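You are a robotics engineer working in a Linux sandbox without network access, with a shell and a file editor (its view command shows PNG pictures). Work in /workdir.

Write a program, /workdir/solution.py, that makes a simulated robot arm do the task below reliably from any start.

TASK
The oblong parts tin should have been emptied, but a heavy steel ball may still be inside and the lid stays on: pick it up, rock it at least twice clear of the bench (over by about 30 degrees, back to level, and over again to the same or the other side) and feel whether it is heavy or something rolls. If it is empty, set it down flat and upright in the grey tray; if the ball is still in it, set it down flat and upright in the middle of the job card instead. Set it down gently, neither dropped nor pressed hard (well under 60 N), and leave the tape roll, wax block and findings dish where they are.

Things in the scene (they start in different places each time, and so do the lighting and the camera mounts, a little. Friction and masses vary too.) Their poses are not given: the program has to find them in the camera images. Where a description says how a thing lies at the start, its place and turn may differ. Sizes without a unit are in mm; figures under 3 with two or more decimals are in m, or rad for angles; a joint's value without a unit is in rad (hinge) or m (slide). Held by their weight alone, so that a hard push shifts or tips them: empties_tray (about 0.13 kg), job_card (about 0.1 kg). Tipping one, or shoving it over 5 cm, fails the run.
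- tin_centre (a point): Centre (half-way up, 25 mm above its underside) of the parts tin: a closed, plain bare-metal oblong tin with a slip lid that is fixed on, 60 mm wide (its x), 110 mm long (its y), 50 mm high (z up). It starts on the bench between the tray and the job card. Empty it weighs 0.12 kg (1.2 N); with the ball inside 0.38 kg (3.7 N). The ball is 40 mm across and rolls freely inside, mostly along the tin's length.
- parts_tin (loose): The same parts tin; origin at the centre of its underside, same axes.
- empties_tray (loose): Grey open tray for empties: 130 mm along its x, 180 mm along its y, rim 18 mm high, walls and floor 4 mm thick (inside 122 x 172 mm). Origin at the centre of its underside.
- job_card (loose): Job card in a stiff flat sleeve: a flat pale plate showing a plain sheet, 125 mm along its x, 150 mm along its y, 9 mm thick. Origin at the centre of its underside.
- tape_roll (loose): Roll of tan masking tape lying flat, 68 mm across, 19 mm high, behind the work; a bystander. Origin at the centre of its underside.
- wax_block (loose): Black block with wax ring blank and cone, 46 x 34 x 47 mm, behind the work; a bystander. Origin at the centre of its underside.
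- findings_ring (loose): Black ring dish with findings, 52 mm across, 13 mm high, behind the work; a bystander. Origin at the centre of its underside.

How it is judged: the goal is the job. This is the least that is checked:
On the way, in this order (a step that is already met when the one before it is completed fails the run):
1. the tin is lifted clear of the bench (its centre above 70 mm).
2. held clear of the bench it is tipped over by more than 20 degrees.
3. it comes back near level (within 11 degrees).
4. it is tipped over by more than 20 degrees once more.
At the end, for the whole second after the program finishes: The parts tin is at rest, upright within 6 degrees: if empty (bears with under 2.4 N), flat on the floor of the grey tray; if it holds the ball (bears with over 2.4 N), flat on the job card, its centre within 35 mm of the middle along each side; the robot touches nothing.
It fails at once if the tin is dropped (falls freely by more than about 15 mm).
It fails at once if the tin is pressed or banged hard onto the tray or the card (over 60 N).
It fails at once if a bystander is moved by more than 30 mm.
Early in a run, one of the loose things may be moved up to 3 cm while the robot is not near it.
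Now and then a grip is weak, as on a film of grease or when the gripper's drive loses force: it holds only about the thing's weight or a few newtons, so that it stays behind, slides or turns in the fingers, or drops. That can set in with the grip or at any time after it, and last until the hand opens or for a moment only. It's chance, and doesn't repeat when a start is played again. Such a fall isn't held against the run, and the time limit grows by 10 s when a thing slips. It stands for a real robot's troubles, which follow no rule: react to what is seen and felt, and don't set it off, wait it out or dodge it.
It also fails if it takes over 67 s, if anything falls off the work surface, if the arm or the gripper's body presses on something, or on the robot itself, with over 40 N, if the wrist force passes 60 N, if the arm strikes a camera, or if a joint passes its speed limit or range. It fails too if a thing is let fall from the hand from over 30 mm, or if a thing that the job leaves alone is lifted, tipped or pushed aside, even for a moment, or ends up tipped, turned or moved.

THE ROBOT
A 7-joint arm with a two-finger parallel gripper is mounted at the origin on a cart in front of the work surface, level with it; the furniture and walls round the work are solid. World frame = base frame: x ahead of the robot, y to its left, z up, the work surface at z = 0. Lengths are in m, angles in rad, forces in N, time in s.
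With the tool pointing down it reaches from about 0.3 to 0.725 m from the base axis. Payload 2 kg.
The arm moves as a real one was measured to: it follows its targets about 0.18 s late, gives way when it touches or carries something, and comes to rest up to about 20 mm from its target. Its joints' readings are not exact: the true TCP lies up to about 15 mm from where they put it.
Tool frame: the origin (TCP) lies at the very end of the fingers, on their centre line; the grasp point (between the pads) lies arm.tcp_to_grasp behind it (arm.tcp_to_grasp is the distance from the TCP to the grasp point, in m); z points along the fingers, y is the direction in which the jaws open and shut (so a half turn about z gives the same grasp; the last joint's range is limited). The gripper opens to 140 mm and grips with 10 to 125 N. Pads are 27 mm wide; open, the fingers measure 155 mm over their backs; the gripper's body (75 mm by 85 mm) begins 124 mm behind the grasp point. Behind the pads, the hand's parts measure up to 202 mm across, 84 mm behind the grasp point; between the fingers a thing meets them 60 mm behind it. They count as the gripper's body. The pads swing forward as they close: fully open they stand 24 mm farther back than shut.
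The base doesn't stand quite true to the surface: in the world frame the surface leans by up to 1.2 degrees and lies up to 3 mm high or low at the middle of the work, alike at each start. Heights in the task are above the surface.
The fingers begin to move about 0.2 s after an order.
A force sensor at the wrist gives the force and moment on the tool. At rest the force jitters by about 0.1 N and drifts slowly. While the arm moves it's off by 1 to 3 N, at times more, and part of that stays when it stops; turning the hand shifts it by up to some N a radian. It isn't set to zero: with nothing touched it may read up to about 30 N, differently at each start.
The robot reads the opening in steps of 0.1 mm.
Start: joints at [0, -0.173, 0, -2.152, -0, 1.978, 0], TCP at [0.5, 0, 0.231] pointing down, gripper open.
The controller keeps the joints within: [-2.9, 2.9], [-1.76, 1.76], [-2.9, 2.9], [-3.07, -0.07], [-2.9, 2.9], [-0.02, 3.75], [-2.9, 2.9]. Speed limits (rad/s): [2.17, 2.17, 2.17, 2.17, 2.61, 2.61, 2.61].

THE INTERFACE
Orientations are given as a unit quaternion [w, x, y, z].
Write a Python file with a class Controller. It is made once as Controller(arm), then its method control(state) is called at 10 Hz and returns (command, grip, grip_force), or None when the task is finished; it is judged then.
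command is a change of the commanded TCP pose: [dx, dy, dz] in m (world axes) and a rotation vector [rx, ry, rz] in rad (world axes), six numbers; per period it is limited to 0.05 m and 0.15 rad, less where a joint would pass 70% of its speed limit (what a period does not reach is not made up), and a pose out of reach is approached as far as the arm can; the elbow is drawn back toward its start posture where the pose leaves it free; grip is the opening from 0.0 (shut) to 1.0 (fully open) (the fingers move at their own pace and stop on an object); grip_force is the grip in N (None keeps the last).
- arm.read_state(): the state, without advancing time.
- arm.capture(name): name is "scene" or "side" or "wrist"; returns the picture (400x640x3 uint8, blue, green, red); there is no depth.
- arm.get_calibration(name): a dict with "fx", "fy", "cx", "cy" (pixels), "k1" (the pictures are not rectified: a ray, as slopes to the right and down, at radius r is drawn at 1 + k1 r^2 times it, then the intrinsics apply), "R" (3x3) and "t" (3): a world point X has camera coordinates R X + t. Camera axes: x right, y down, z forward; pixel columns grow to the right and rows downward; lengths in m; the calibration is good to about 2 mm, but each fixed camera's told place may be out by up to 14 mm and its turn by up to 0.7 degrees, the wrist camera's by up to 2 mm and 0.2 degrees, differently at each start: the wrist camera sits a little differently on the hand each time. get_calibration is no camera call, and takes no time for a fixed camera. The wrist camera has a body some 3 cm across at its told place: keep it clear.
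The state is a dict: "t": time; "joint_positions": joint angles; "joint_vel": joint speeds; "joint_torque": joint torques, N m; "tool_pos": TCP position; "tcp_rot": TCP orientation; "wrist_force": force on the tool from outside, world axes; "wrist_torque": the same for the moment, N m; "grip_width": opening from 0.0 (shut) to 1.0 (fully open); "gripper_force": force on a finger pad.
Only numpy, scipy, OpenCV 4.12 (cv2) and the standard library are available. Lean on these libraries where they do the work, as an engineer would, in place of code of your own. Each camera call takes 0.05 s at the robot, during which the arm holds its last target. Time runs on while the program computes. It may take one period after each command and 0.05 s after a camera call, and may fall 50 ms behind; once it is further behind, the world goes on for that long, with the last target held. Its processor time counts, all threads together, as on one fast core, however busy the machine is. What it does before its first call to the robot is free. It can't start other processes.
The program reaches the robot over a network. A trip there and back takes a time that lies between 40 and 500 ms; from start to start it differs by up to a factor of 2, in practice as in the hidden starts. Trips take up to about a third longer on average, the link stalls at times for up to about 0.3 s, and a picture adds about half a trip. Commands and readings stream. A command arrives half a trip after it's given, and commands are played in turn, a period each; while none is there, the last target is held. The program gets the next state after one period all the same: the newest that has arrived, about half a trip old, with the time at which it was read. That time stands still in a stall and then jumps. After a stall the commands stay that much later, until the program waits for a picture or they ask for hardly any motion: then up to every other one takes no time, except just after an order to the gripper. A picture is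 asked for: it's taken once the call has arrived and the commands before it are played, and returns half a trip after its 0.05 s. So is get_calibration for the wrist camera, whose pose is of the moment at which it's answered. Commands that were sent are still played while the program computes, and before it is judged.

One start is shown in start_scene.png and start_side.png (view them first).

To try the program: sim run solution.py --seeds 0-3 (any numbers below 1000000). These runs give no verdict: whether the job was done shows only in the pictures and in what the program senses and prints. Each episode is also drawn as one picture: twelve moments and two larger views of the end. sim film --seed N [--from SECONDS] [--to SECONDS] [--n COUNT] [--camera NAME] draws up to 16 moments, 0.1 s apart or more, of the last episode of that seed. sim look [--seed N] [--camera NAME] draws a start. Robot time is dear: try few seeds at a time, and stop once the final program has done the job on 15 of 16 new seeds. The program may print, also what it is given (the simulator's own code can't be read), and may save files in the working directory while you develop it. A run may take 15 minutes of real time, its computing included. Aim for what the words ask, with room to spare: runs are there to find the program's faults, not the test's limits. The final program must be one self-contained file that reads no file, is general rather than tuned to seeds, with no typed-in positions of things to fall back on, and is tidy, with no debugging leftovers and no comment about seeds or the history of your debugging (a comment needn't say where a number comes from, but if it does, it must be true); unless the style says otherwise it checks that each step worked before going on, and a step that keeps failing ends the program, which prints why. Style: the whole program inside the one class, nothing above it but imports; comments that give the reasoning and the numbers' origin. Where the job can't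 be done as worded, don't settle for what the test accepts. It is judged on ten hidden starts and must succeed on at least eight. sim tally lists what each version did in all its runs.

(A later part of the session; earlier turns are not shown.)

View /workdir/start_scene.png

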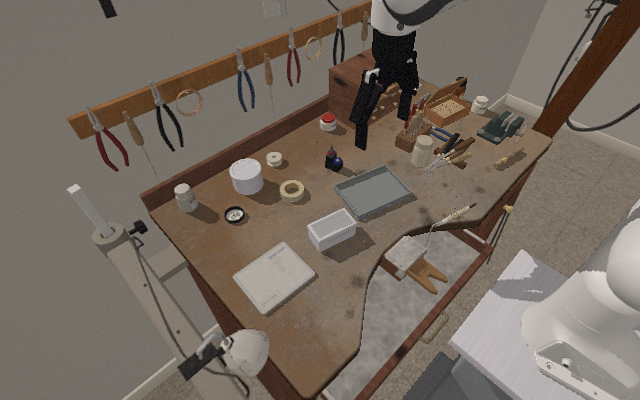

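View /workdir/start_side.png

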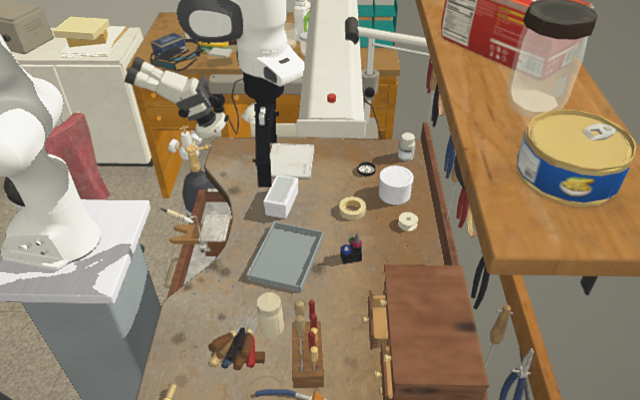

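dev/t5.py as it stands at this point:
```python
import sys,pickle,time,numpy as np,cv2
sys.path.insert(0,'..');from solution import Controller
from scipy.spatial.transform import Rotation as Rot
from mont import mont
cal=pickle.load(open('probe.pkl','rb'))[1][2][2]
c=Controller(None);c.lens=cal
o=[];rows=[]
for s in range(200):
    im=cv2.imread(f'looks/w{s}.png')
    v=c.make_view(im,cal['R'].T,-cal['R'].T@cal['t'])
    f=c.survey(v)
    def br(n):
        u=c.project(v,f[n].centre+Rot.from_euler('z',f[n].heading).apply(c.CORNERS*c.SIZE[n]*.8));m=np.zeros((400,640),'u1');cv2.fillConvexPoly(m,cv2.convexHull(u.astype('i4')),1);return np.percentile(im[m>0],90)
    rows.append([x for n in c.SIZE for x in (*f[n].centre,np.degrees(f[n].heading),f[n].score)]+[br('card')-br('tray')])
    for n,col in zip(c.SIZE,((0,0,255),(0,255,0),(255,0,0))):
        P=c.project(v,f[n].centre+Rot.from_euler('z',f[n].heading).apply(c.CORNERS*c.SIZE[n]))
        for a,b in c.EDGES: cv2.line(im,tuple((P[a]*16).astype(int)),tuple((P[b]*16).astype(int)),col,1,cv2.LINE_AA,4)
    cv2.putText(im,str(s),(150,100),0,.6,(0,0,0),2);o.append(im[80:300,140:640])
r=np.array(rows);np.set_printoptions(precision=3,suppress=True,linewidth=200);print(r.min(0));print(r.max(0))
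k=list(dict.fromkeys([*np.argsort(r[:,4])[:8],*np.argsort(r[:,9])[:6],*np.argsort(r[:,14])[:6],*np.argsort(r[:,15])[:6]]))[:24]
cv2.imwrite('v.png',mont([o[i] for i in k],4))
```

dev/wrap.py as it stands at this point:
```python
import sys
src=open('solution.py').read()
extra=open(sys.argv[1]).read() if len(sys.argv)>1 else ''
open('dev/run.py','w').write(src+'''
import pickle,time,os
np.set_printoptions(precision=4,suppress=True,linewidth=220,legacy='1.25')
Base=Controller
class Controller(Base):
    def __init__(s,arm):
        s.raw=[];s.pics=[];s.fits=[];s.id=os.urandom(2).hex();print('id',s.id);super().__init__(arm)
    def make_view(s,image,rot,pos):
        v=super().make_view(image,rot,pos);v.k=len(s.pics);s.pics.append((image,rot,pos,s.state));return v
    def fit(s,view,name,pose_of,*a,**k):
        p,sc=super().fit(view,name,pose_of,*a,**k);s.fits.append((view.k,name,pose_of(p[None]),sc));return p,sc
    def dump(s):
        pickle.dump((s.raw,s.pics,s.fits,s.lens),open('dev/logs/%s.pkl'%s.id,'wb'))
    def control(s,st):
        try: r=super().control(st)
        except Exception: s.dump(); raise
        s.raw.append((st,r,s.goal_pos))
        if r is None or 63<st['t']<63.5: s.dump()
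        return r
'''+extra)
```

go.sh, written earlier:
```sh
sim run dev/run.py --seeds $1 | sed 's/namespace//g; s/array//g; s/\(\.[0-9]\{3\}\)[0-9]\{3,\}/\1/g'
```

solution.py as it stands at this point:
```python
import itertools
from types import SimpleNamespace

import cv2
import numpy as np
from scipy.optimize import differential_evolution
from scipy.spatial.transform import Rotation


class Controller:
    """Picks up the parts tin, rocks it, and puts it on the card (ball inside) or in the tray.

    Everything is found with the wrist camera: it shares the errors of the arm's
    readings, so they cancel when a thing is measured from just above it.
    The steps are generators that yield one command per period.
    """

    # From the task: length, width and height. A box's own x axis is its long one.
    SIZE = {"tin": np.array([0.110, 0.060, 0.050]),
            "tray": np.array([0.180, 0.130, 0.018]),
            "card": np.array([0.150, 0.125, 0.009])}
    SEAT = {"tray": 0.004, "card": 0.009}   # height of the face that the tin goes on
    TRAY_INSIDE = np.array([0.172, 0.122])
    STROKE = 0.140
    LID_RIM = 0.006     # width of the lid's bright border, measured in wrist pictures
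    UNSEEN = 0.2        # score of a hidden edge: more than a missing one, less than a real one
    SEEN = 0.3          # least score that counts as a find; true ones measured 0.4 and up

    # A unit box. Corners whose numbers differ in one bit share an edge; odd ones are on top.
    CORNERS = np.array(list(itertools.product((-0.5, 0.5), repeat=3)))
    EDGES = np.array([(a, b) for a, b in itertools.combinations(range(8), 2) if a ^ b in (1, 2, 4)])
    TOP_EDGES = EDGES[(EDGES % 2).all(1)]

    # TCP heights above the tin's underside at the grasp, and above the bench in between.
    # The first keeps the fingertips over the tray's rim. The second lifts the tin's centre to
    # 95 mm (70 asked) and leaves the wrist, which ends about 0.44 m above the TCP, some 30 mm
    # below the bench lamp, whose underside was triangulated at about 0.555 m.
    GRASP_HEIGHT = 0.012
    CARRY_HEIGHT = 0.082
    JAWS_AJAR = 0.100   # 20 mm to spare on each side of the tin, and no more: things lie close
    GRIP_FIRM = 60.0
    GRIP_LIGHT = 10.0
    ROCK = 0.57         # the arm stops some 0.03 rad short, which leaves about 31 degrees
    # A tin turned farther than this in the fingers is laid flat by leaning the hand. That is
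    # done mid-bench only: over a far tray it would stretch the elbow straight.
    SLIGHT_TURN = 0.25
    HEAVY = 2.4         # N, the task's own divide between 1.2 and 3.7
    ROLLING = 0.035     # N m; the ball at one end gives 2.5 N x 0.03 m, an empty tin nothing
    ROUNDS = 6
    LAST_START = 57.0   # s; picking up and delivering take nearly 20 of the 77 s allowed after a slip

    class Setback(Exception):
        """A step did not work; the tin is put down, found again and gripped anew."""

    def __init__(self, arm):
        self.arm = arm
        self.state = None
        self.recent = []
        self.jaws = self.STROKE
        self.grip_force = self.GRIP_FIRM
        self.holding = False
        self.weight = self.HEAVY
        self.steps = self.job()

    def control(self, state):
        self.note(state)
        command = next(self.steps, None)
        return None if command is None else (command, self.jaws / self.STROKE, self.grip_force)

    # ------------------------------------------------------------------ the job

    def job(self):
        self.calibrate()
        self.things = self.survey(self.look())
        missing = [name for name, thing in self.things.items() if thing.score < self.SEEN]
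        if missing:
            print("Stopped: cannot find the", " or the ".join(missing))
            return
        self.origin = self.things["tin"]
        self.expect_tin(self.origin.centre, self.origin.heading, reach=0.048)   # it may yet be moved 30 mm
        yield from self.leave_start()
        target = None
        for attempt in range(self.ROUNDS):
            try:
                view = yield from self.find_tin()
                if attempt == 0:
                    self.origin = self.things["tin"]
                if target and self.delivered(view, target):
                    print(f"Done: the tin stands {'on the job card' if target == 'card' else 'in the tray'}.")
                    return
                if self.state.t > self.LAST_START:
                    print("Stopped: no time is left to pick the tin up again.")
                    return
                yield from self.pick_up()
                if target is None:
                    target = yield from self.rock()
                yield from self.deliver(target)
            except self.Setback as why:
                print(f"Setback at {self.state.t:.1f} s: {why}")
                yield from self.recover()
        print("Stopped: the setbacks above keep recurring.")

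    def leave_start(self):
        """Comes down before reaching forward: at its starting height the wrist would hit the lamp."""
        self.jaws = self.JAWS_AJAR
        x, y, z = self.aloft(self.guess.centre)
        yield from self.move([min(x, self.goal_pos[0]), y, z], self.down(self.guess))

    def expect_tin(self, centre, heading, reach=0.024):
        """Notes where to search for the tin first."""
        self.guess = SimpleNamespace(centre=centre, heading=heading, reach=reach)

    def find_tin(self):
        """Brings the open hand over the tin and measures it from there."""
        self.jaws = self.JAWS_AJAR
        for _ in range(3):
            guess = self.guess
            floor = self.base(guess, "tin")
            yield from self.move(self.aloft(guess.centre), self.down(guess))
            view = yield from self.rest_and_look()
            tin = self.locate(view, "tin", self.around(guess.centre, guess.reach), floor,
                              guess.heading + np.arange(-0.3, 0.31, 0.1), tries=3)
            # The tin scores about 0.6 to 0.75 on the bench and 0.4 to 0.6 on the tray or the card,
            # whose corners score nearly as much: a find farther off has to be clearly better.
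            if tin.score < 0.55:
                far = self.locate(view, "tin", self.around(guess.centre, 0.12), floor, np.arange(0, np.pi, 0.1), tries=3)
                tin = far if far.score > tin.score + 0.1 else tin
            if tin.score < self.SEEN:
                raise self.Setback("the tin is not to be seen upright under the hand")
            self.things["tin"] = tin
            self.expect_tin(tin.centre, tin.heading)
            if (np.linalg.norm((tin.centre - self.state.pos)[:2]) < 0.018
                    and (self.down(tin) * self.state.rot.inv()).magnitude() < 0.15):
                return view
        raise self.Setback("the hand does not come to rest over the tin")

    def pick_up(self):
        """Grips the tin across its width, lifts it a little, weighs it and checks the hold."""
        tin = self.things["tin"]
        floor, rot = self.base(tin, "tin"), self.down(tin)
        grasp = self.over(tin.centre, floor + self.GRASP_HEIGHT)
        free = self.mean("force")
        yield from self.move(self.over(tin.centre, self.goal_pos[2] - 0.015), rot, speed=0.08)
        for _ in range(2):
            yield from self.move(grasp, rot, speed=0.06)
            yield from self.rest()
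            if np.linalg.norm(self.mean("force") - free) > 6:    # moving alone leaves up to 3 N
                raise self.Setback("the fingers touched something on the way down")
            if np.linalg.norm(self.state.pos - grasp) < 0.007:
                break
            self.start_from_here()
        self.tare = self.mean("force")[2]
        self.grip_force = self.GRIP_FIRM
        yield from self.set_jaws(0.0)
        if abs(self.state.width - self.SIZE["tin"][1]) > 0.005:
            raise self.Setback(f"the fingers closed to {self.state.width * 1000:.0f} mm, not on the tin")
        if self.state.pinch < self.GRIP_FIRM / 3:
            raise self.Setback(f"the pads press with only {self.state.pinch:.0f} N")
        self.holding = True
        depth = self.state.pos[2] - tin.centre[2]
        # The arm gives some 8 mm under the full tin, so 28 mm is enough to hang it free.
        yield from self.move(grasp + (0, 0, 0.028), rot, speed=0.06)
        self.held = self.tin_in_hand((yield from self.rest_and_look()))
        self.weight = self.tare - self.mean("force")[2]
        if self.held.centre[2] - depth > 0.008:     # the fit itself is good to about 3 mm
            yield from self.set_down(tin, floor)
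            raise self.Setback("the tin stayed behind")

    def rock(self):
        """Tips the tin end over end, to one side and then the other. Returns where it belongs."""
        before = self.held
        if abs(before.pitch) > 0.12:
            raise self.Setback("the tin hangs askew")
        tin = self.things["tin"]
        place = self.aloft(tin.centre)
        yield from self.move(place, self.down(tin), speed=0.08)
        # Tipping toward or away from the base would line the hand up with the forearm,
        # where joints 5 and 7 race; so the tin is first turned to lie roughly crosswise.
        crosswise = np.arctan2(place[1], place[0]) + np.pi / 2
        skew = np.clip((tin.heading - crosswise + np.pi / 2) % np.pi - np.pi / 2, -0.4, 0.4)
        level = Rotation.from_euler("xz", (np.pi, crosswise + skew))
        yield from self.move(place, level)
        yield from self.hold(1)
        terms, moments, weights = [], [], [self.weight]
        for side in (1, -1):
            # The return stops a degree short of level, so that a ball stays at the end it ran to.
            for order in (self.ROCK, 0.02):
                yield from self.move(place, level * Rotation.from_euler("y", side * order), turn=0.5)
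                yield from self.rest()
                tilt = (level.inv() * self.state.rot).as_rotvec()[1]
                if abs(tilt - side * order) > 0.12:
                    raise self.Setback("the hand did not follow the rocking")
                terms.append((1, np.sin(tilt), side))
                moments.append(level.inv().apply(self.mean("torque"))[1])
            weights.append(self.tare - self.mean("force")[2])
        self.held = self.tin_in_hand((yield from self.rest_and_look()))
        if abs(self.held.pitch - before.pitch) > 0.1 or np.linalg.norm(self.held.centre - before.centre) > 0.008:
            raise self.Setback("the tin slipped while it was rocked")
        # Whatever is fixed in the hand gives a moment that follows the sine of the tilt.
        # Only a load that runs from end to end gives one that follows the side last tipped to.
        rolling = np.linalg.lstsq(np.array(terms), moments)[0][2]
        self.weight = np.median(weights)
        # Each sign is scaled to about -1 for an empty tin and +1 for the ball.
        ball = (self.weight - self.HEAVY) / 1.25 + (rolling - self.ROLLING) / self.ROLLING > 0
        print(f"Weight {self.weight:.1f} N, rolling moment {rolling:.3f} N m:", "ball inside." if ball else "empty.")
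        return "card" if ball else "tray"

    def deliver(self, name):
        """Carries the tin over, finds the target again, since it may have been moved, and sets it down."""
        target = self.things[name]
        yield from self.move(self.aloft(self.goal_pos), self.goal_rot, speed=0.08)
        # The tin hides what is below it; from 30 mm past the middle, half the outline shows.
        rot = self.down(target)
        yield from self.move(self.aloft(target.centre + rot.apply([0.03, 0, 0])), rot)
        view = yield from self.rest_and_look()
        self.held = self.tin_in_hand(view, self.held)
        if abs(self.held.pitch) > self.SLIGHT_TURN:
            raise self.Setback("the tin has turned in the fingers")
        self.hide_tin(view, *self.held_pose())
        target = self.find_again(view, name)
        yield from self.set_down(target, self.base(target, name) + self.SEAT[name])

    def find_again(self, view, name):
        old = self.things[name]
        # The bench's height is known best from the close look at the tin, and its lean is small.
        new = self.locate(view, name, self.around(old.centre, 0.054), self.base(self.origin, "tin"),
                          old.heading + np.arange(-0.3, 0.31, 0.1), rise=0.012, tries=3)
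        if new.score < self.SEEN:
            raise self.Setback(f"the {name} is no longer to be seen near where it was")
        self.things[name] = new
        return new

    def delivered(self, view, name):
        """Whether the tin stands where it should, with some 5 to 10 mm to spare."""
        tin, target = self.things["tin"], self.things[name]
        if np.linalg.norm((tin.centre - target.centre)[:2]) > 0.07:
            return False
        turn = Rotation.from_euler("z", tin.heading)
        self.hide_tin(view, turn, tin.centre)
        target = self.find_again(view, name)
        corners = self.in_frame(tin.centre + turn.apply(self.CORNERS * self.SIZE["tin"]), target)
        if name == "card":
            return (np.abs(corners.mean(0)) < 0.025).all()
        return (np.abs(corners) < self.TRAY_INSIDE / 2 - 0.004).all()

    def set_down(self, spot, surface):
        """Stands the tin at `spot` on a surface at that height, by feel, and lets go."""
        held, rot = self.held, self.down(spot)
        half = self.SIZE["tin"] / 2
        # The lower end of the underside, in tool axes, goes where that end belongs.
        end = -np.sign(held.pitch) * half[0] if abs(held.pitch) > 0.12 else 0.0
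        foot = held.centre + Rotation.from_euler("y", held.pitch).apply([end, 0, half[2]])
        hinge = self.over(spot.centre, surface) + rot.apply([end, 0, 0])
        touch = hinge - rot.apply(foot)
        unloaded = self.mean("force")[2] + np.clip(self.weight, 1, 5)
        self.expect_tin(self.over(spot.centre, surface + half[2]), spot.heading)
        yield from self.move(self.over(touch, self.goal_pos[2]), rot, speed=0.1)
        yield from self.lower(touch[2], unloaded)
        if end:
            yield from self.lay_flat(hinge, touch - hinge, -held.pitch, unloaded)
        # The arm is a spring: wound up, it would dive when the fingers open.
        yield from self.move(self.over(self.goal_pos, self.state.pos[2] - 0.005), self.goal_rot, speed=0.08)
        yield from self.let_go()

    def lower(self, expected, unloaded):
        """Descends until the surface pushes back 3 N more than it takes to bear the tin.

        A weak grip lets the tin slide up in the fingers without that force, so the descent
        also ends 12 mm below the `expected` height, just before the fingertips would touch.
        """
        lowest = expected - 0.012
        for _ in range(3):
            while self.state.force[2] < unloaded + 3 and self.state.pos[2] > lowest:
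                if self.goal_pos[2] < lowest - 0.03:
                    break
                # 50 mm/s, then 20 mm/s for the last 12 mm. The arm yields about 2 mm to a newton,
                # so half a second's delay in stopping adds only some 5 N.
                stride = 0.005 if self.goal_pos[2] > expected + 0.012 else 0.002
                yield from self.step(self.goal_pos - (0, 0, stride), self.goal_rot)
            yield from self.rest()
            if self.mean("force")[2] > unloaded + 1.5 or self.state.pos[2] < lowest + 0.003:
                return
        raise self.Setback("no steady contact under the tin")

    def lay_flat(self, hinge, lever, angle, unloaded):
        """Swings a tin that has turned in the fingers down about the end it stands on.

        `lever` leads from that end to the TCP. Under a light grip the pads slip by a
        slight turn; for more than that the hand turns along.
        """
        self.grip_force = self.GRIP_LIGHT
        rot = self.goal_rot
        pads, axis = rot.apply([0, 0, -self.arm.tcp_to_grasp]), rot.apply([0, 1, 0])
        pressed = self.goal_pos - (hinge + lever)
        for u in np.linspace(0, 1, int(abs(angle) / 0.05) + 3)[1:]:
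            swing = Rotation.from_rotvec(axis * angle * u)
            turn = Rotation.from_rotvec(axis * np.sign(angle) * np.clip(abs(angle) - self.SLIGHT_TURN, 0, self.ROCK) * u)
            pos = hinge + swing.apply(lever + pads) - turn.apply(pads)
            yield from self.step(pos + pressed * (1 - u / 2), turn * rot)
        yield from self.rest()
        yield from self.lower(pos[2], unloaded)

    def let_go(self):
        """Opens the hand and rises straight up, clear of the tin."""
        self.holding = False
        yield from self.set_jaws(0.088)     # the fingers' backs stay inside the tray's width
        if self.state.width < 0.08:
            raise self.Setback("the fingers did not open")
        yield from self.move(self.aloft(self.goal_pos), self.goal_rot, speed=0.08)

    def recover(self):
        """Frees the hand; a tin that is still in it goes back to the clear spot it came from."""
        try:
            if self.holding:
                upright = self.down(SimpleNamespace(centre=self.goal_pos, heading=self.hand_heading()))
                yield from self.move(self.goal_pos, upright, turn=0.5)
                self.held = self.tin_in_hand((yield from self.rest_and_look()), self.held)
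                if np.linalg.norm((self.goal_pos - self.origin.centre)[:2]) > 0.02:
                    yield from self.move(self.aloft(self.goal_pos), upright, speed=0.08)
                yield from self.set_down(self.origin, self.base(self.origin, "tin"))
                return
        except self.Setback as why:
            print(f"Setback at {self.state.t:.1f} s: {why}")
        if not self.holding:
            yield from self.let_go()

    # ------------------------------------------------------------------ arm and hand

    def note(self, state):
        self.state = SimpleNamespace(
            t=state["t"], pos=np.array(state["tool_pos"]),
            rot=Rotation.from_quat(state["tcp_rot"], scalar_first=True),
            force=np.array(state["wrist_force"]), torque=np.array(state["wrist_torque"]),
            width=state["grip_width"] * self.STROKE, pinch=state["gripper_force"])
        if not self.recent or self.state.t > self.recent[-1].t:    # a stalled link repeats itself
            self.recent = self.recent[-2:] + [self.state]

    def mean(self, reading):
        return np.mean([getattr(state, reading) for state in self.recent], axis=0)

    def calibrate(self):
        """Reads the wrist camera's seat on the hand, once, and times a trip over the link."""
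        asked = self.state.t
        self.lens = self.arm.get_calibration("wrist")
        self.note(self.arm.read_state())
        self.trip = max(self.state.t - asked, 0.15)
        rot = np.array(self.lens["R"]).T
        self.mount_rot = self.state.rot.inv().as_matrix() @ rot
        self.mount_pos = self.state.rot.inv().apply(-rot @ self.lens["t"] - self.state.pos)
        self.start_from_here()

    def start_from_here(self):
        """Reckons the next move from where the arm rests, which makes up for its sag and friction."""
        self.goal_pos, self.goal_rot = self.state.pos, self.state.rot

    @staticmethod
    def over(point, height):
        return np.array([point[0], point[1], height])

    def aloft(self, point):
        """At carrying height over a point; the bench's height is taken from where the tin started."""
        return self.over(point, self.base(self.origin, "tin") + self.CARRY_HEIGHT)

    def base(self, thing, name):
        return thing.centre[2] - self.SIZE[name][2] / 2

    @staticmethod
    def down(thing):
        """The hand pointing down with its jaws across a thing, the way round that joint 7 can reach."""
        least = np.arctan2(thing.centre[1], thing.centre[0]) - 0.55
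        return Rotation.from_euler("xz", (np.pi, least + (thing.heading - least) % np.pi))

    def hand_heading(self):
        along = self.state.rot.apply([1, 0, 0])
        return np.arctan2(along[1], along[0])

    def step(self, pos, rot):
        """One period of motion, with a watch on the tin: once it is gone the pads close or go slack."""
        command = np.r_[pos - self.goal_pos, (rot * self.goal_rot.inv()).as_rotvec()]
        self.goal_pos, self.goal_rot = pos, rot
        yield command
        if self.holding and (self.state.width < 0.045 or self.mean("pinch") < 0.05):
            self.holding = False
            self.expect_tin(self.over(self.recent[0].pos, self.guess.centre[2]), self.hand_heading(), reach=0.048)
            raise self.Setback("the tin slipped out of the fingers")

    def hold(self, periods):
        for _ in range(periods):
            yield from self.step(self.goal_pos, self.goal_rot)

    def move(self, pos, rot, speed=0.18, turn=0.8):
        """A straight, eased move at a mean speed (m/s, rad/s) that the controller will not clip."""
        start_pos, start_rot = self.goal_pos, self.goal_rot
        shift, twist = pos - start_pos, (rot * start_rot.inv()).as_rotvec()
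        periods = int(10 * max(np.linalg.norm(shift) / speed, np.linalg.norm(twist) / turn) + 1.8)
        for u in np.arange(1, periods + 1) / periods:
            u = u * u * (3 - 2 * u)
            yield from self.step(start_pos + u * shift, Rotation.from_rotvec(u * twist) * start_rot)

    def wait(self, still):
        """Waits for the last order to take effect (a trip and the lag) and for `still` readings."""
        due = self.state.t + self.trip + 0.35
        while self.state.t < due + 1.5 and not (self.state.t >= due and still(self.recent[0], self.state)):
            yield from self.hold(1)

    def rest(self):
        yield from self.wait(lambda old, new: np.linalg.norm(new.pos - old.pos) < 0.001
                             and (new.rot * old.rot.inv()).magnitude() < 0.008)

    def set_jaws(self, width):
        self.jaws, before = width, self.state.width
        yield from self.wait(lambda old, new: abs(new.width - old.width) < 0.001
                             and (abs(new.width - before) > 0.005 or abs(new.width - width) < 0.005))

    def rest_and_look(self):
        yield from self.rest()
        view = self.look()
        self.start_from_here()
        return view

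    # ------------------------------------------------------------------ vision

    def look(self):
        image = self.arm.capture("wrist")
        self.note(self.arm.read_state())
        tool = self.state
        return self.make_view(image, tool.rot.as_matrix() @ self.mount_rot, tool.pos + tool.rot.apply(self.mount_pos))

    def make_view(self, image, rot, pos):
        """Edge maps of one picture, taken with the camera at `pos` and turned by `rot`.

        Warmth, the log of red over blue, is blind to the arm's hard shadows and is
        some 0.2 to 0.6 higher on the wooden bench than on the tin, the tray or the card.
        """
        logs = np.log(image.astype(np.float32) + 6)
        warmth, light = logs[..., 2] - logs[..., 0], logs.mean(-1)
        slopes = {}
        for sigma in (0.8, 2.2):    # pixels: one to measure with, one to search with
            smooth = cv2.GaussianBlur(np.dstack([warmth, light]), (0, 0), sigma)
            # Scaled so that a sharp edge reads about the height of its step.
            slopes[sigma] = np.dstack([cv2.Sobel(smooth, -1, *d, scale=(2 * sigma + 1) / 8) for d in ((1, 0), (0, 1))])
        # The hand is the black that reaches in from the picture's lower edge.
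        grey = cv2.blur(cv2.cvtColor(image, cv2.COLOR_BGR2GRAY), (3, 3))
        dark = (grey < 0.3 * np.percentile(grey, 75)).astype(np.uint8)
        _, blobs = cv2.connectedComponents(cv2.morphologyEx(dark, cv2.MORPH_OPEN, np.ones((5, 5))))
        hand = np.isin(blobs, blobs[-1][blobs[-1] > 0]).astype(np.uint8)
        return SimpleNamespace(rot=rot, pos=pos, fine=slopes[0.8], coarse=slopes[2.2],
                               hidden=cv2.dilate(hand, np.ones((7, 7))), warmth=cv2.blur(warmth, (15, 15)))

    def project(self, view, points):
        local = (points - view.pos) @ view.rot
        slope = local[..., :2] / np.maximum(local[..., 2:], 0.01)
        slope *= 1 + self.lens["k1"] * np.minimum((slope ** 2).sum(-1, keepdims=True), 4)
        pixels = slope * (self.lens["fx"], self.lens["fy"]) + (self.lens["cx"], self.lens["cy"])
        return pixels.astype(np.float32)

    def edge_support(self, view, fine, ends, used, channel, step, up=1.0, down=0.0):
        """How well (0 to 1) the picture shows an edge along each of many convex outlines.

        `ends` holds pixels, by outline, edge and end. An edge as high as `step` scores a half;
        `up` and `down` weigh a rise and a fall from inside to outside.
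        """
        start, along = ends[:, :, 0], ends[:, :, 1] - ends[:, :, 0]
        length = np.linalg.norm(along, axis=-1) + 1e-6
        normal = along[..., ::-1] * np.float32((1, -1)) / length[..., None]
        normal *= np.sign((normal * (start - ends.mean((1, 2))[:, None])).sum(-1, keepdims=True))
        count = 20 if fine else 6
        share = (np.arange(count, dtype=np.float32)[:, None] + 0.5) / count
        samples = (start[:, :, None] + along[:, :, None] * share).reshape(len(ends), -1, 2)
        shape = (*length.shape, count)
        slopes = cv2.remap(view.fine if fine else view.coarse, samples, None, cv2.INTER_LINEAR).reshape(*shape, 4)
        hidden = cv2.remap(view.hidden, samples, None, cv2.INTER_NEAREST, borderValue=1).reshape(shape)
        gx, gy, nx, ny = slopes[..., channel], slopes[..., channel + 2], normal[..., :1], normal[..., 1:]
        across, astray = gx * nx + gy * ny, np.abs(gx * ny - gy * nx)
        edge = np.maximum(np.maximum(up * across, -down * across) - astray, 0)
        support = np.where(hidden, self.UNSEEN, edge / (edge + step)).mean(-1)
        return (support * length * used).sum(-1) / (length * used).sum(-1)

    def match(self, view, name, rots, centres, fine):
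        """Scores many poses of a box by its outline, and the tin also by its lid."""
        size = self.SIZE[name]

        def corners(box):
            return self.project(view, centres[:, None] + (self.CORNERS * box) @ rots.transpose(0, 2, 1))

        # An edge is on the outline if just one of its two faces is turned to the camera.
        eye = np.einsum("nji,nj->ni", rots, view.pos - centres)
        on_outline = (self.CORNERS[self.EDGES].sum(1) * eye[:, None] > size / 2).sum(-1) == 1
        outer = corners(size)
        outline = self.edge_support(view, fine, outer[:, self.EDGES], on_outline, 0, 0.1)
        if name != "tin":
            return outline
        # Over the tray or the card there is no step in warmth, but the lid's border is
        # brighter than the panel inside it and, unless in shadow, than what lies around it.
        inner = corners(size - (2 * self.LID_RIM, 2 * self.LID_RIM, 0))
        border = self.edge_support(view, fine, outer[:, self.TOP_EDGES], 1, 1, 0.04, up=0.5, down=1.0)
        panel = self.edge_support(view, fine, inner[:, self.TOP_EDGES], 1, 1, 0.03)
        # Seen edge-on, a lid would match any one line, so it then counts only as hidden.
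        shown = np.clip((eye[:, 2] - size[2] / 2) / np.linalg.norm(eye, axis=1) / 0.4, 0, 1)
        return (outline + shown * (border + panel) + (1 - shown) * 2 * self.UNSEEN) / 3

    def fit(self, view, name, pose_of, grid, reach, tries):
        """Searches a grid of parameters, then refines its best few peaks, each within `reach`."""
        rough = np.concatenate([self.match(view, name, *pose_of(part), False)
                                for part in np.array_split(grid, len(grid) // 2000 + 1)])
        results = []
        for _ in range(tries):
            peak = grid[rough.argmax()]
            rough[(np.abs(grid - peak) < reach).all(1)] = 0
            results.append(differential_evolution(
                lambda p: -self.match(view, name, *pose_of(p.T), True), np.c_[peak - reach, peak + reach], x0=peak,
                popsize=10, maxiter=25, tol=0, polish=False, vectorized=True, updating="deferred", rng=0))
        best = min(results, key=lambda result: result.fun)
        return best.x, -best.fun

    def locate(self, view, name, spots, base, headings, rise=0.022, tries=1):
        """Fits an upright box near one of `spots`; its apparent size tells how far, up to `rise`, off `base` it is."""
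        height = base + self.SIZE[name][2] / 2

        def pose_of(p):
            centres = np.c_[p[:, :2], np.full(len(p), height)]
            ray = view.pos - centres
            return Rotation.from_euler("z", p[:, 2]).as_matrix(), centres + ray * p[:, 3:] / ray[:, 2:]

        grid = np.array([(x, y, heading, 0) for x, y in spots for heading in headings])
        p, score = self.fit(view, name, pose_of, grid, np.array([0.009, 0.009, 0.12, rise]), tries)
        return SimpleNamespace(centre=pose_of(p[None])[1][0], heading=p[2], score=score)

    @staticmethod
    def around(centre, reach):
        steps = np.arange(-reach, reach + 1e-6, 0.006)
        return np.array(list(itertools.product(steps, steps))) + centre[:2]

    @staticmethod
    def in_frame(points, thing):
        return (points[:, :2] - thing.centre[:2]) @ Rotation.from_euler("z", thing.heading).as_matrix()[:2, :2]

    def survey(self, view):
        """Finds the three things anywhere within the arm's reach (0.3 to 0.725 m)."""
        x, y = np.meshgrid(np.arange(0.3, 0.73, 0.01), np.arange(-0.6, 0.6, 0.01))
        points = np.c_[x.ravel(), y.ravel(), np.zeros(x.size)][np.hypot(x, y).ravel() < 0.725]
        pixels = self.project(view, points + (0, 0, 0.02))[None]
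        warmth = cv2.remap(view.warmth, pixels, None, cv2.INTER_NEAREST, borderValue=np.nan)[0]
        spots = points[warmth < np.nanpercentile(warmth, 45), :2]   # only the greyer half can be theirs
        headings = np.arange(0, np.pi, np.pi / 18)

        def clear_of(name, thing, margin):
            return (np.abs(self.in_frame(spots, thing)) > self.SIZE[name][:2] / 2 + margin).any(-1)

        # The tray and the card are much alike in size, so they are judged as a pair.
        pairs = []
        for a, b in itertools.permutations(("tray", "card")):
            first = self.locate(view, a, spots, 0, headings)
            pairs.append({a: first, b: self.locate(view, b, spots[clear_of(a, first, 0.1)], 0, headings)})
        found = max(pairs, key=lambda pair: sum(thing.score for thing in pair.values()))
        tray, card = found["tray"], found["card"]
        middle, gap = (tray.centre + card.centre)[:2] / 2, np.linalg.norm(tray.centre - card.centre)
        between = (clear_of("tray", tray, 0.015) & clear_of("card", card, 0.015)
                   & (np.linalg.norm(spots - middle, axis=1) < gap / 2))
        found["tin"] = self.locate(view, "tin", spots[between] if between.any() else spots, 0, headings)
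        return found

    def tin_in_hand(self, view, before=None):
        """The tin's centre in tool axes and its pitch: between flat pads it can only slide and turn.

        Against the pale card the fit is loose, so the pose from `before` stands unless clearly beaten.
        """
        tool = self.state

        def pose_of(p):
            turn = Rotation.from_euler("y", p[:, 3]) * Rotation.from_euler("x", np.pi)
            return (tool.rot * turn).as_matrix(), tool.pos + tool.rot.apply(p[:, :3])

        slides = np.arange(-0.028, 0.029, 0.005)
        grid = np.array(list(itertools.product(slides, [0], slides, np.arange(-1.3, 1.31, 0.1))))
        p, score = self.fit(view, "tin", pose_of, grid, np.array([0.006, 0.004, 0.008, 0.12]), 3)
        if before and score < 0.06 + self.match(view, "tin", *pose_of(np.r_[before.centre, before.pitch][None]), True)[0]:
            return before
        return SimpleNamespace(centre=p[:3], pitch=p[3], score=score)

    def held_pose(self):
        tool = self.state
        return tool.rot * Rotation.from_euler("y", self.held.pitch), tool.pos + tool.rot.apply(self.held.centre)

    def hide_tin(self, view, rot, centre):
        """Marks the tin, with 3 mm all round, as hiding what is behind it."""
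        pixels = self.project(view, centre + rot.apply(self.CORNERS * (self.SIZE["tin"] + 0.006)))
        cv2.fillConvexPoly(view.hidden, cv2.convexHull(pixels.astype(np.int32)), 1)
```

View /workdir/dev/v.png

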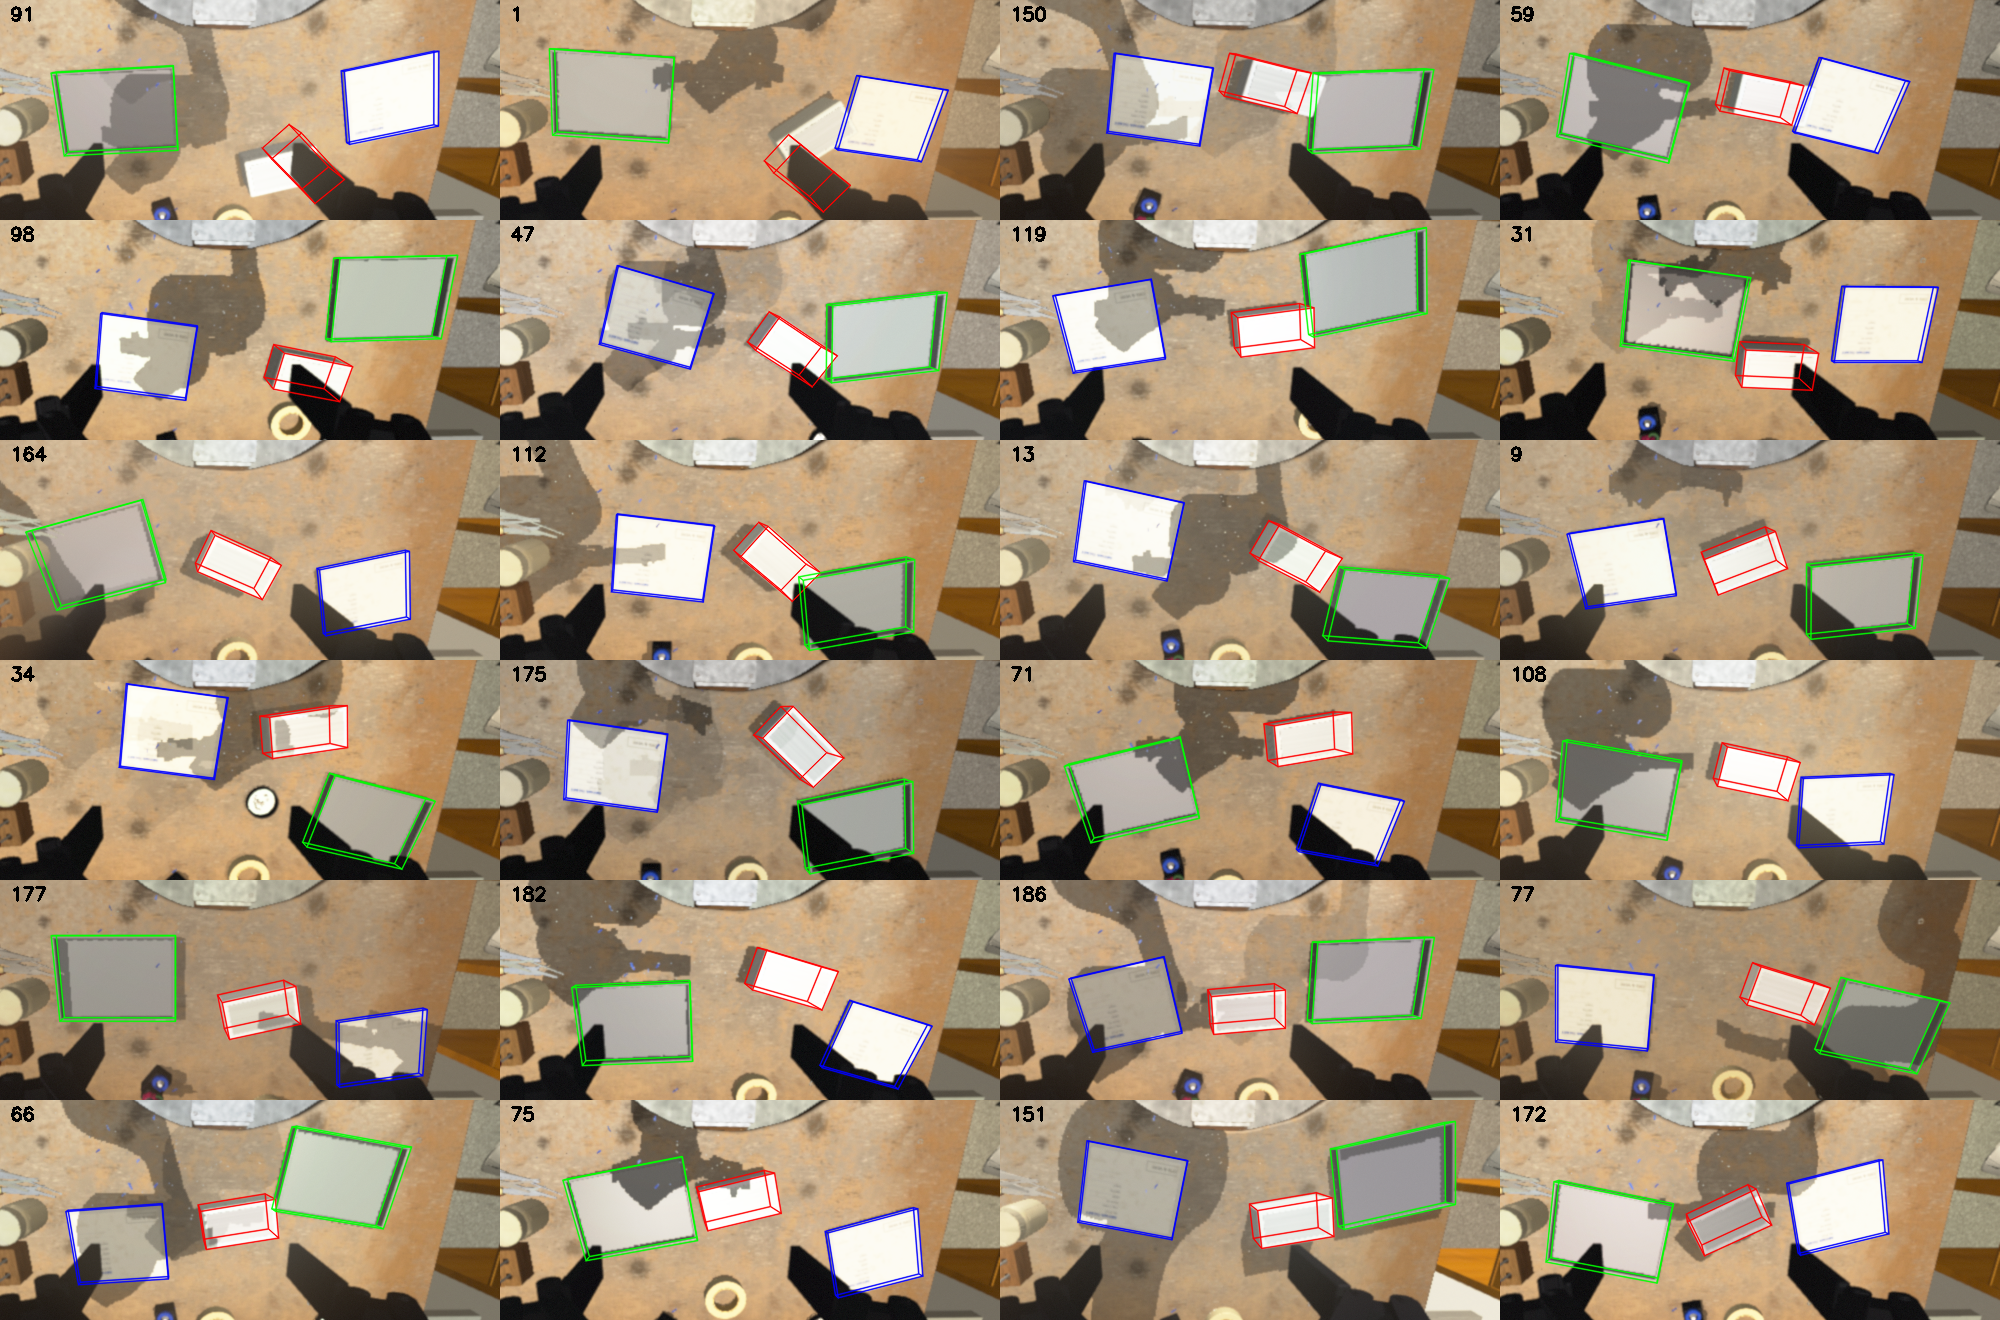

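```bash
cd /workdir; python3 - <<'E'
s=open('solution.py').read()
def rep(a,b,n=1):
    global s
    assert s.count(a)==n,a
    s=s.replace(a,b)
rep("else spots, 0, headings)","else spots, 0, headings, tries=5)")
rep("GRASP_HEIGHT = 0.012","GRASP_HEIGHT = 0.016")
rep('''    # The first keeps the fingertips over the tray's rim. The second lifts the tin's centre to
    # 95 mm (70 asked) and leaves the wrist, which ends about 0.44 m above the TCP, some 30 mm
    # below the bench lamp, whose underside was triangulated at about 0.555 m.''',
'''    # The first keeps the fingertips, which swing back as they open, above the tray's rim and the
    # tape roll (19 mm). The second lifts the tin's centre to 91 mm (70 asked) and leaves the wrist,
    # which ends about 0.44 m above the TCP, some 30 mm below the bench lamp, whose underside
    # was triangulated at about 0.555 m.''')
rep("for attempt in range(self.ROUNDS)","for _ in range(self.ROUNDS)")
rep("if attempt == 0:","if self.held is None:")
rep('''        self.holding = False
        self.weight = self.HEAVY
''','''        self.holding = False
        self.held = None        # the tin's pose in the hand, as last seen
        self.origin = None      # where the tin stood before it was first lifted
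        self.things = {}        # the latest find of each thing
''')
rep("Tips the tin end over end, to one side and then the other.","Tips the tin along its length, one way and then the other.")
rep("Each sign is scaled","Each cue is scaled")
rep('''                far = self.locate(view, "tin", self.around(guess.centre, 0.12), floor, np.arange(0, np.pi, 0.1), tries=3)''',
'''                far = self.locate(view, "tin", self.around(guess.centre, 0.12), floor,
                                  np.arange(0, np.pi, 0.1), tries=3)''')
rep('''        for u in np.linspace(0, 1, int(abs(angle) / 0.05) + 3)[1:]:
''','''        lean = np.sign(angle) * np.clip(abs(angle) - self.SLIGHT_TURN, 0, self.ROCK)
        for u in np.linspace(0, 1, int(abs(angle) / 0.05) + 3)[1:]:
''')
rep("axis * np.sign(angle) * np.clip(abs(angle) - self.SLIGHT_TURN, 0, self.ROCK) * u)","axis * lean * u)")
rep('''        if before and score < 0.06 + self.match(view, "tin", *pose_of(np.r_[before.centre, before.pitch][None]), True)[0]:
            return before
        return SimpleNamespace(centre=p[:3], pitch=p[3], score=score)''','''        if before:
            unmoved = pose_of(np.r_[before.centre, before.pitch][None])
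            if score < self.match(view, "tin", *unmoved, True)[0] + 0.06:
                return before
        return SimpleNamespace(centre=p[:3], pitch=p[3])''')
rep("also ends 12 mm below the `expected` height, just before the fingertips would touch.","also ends 12 mm below the `expected` height, before the fingertips would touch.")
rep('''        yield from self.move(self.over(tin.centre, self.goal_pos[2] - 0.015), rot, speed=0.08)
''','''        # Line up while the fingertips are still above the lid.
        yield from self.move(self.over(tin.centre, self.goal_pos[2] - 0.015), rot, speed=0.08)
''')
rep('''        unloaded = self.mean("force")[2] + np.clip(self.weight, 1, 5)
''','''        unloaded = self.mean("force")[2] + np.clip(self.weight, 1, 5)     # the reading once the tin is borne
''')
rep('''    GRIP_FIRM = 60.0
    GRIP_LIGHT = 10.0
''','''    GRIP_FIRM = 60.0    # N; ample to keep the rolling ball from turning the tin between the pads
    GRIP_LIGHT = 10.0   # N, the gripper's least
''')
rep("true ones measured 0.4 and up","true ones measured about 0.4 and up")
open('solution.py','w').write(s)
E
awk 'length>120{print FILENAME": "FNR}' solution.py; sed -n 280,335p solution.py; cd dev;OMP_NUM_THREADS=1 python3 t5.py; cd ..; python3 dev/wrap.py; sh dev/go.sh 98; sh dev/go.sh 91; sh dev/go.sh 150
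```

View /workdir/dev/v.png

```text
                    break
                # 50 mm/s, then 20 mm/s for the last 12 mm. The arm yields about 2 mm to a newton,
                # so half a second's delay in stopping adds only some 5 N.
                stride = 0.005 if self.goal_pos[2] > expected + 0.012 else 0.002
                yield from self.step(self.goal_pos - (0, 0, stride), self.goal_rot)
            yield from self.rest()
            if self.mean("force")[2] > unloaded + 1.5 or self.state.pos[2] < lowest + 0.003:
                return
        raise self.Setback("no steady contact under the tin")

    def lay_flat(self, hinge, lever, angle, unloaded):
        """Swings a tin that has turned in the fingers down about the end it stands on.

        `lever` leads from that end to the TCP. Under a light grip the pads slip by a
        slight turn; for more than that the hand turns along.
        """
        self.grip_force = self.GRIP_LIGHT
        rot = self.goal_rot
        pads, axis = rot.apply([0, 0, -self.arm.tcp_to_grasp]), rot.apply([0, 1, 0])
        pressed = self.goal_pos - (hinge + lever)
        lean = np.sign(angle) * np.clip(abs(angle) - self.SLIGHT_TURN, 0, self.ROCK)
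        for u in np.linspace(0, 1, int(abs(angle) / 0.05) + 3)[1:]:
            swing = Rotation.from_rotvec(axis * angle * u)
            turn = Rotation.from_rotvec(axis * lean * u)
            pos = hinge + swing.apply(lever + pads) - turn.apply(pads)
            yield from self.step(pos + pressed * (1 - u / 2), turn * rot)
        yield from self.rest()
        yield from self.lower(pos[2], unloaded)

    def let_go(self):
        """Opens the hand and rises straight up, clear of the tin."""
        self.holding = False
        yield from self.set_jaws(0.088)     # the fingers' backs stay inside the tray's width
        if self.state.width < 0.08:
            raise self.Setback("the fingers did not open")
        yield from self.move(self.aloft(self.goal_pos), self.goal_rot, speed=0.08)

    def recover(self):
        """Frees the hand; a tin that is still in it goes back to the clear spot it came from."""
        try:
            if self.holding:
                upright = self.down(SimpleNamespace(centre=self.goal_pos, heading=self.hand_heading()))
                yield from self.move(self.goal_pos, upright, turn=0.5)
                self.held = self.tin_in_hand((yield from self.rest_and_look()), self.held)
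                if np.linalg.norm((self.goal_pos - self.origin.centre)[:2]) > 0.02:
                    yield from self.move(self.aloft(self.goal_pos), upright, speed=0.08)
                yield from self.set_down(self.origin, self.base(self.origin, "tin"))
                return
        except self.Setback as why:
            print(f"Setback at {self.state.t:.1f} s: {why}")
        if not self.holding:
            yield from self.let_go()

    # ------------------------------------------------------------------ arm and hand

    def note(self, state):
[  0.443   0.029   0.008  41.896   0.322   0.427  -0.148  -0.002  71.846   0.483   0.432  -0.151  -0.01   72.219   0.498 -24.   ]
[  0.618   0.197   0.029 140.99    0.768   0.62    0.343   0.026 105.93    0.761   0.624   0.359   0.021 106.194   0.754  97.   ]
seed 98: ran (32.52 s, 2.19 s of it while the program computed)
  peaks (forces smoothed over 0.04 s; joint_speed as a share of its limit): {'wrist_N': 9.55, 'joint_speed': 0.39}
  printed:
    id 295d
    Weight 1.3 N, rolling moment -0.007 N m: empty.
    Done: the tin stands in the tray.
seed 98 drawn, picture: /workdir/pics/film_34_98.png
1 run
seed 91: ran (35.79 s, 2.72 s of it while the program computed)
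  peaks (forces smoothed over 0.04 s; joint_speed as a share of its limit): {'wrist_N': 7.33, 'joint_speed': 0.41}
  printed:
    id 9933
    Weight 3.7 N, rolling moment 0.066 N m: ball inside.
    Done: the tin stands on the job card.
seed 91 drawn, picture: /workdir/pics/film_35_91.png
1 run
seed 150: ran (29.81 s, 2.15 s of it while the program computed)
  peaks (forces smoothed over 0.04 s; joint_speed as a share of its limit): {'wrist_N': 8.13, 'joint_speed': 0.44}
  printed:
    id 11ce
    Weight 1.2 N, rolling moment -0.007 N m: empty.
    Done: the tin stands in the tray.
seed 150 drawn, picture: /workdir/pics/film_36_150.png
1 run
```

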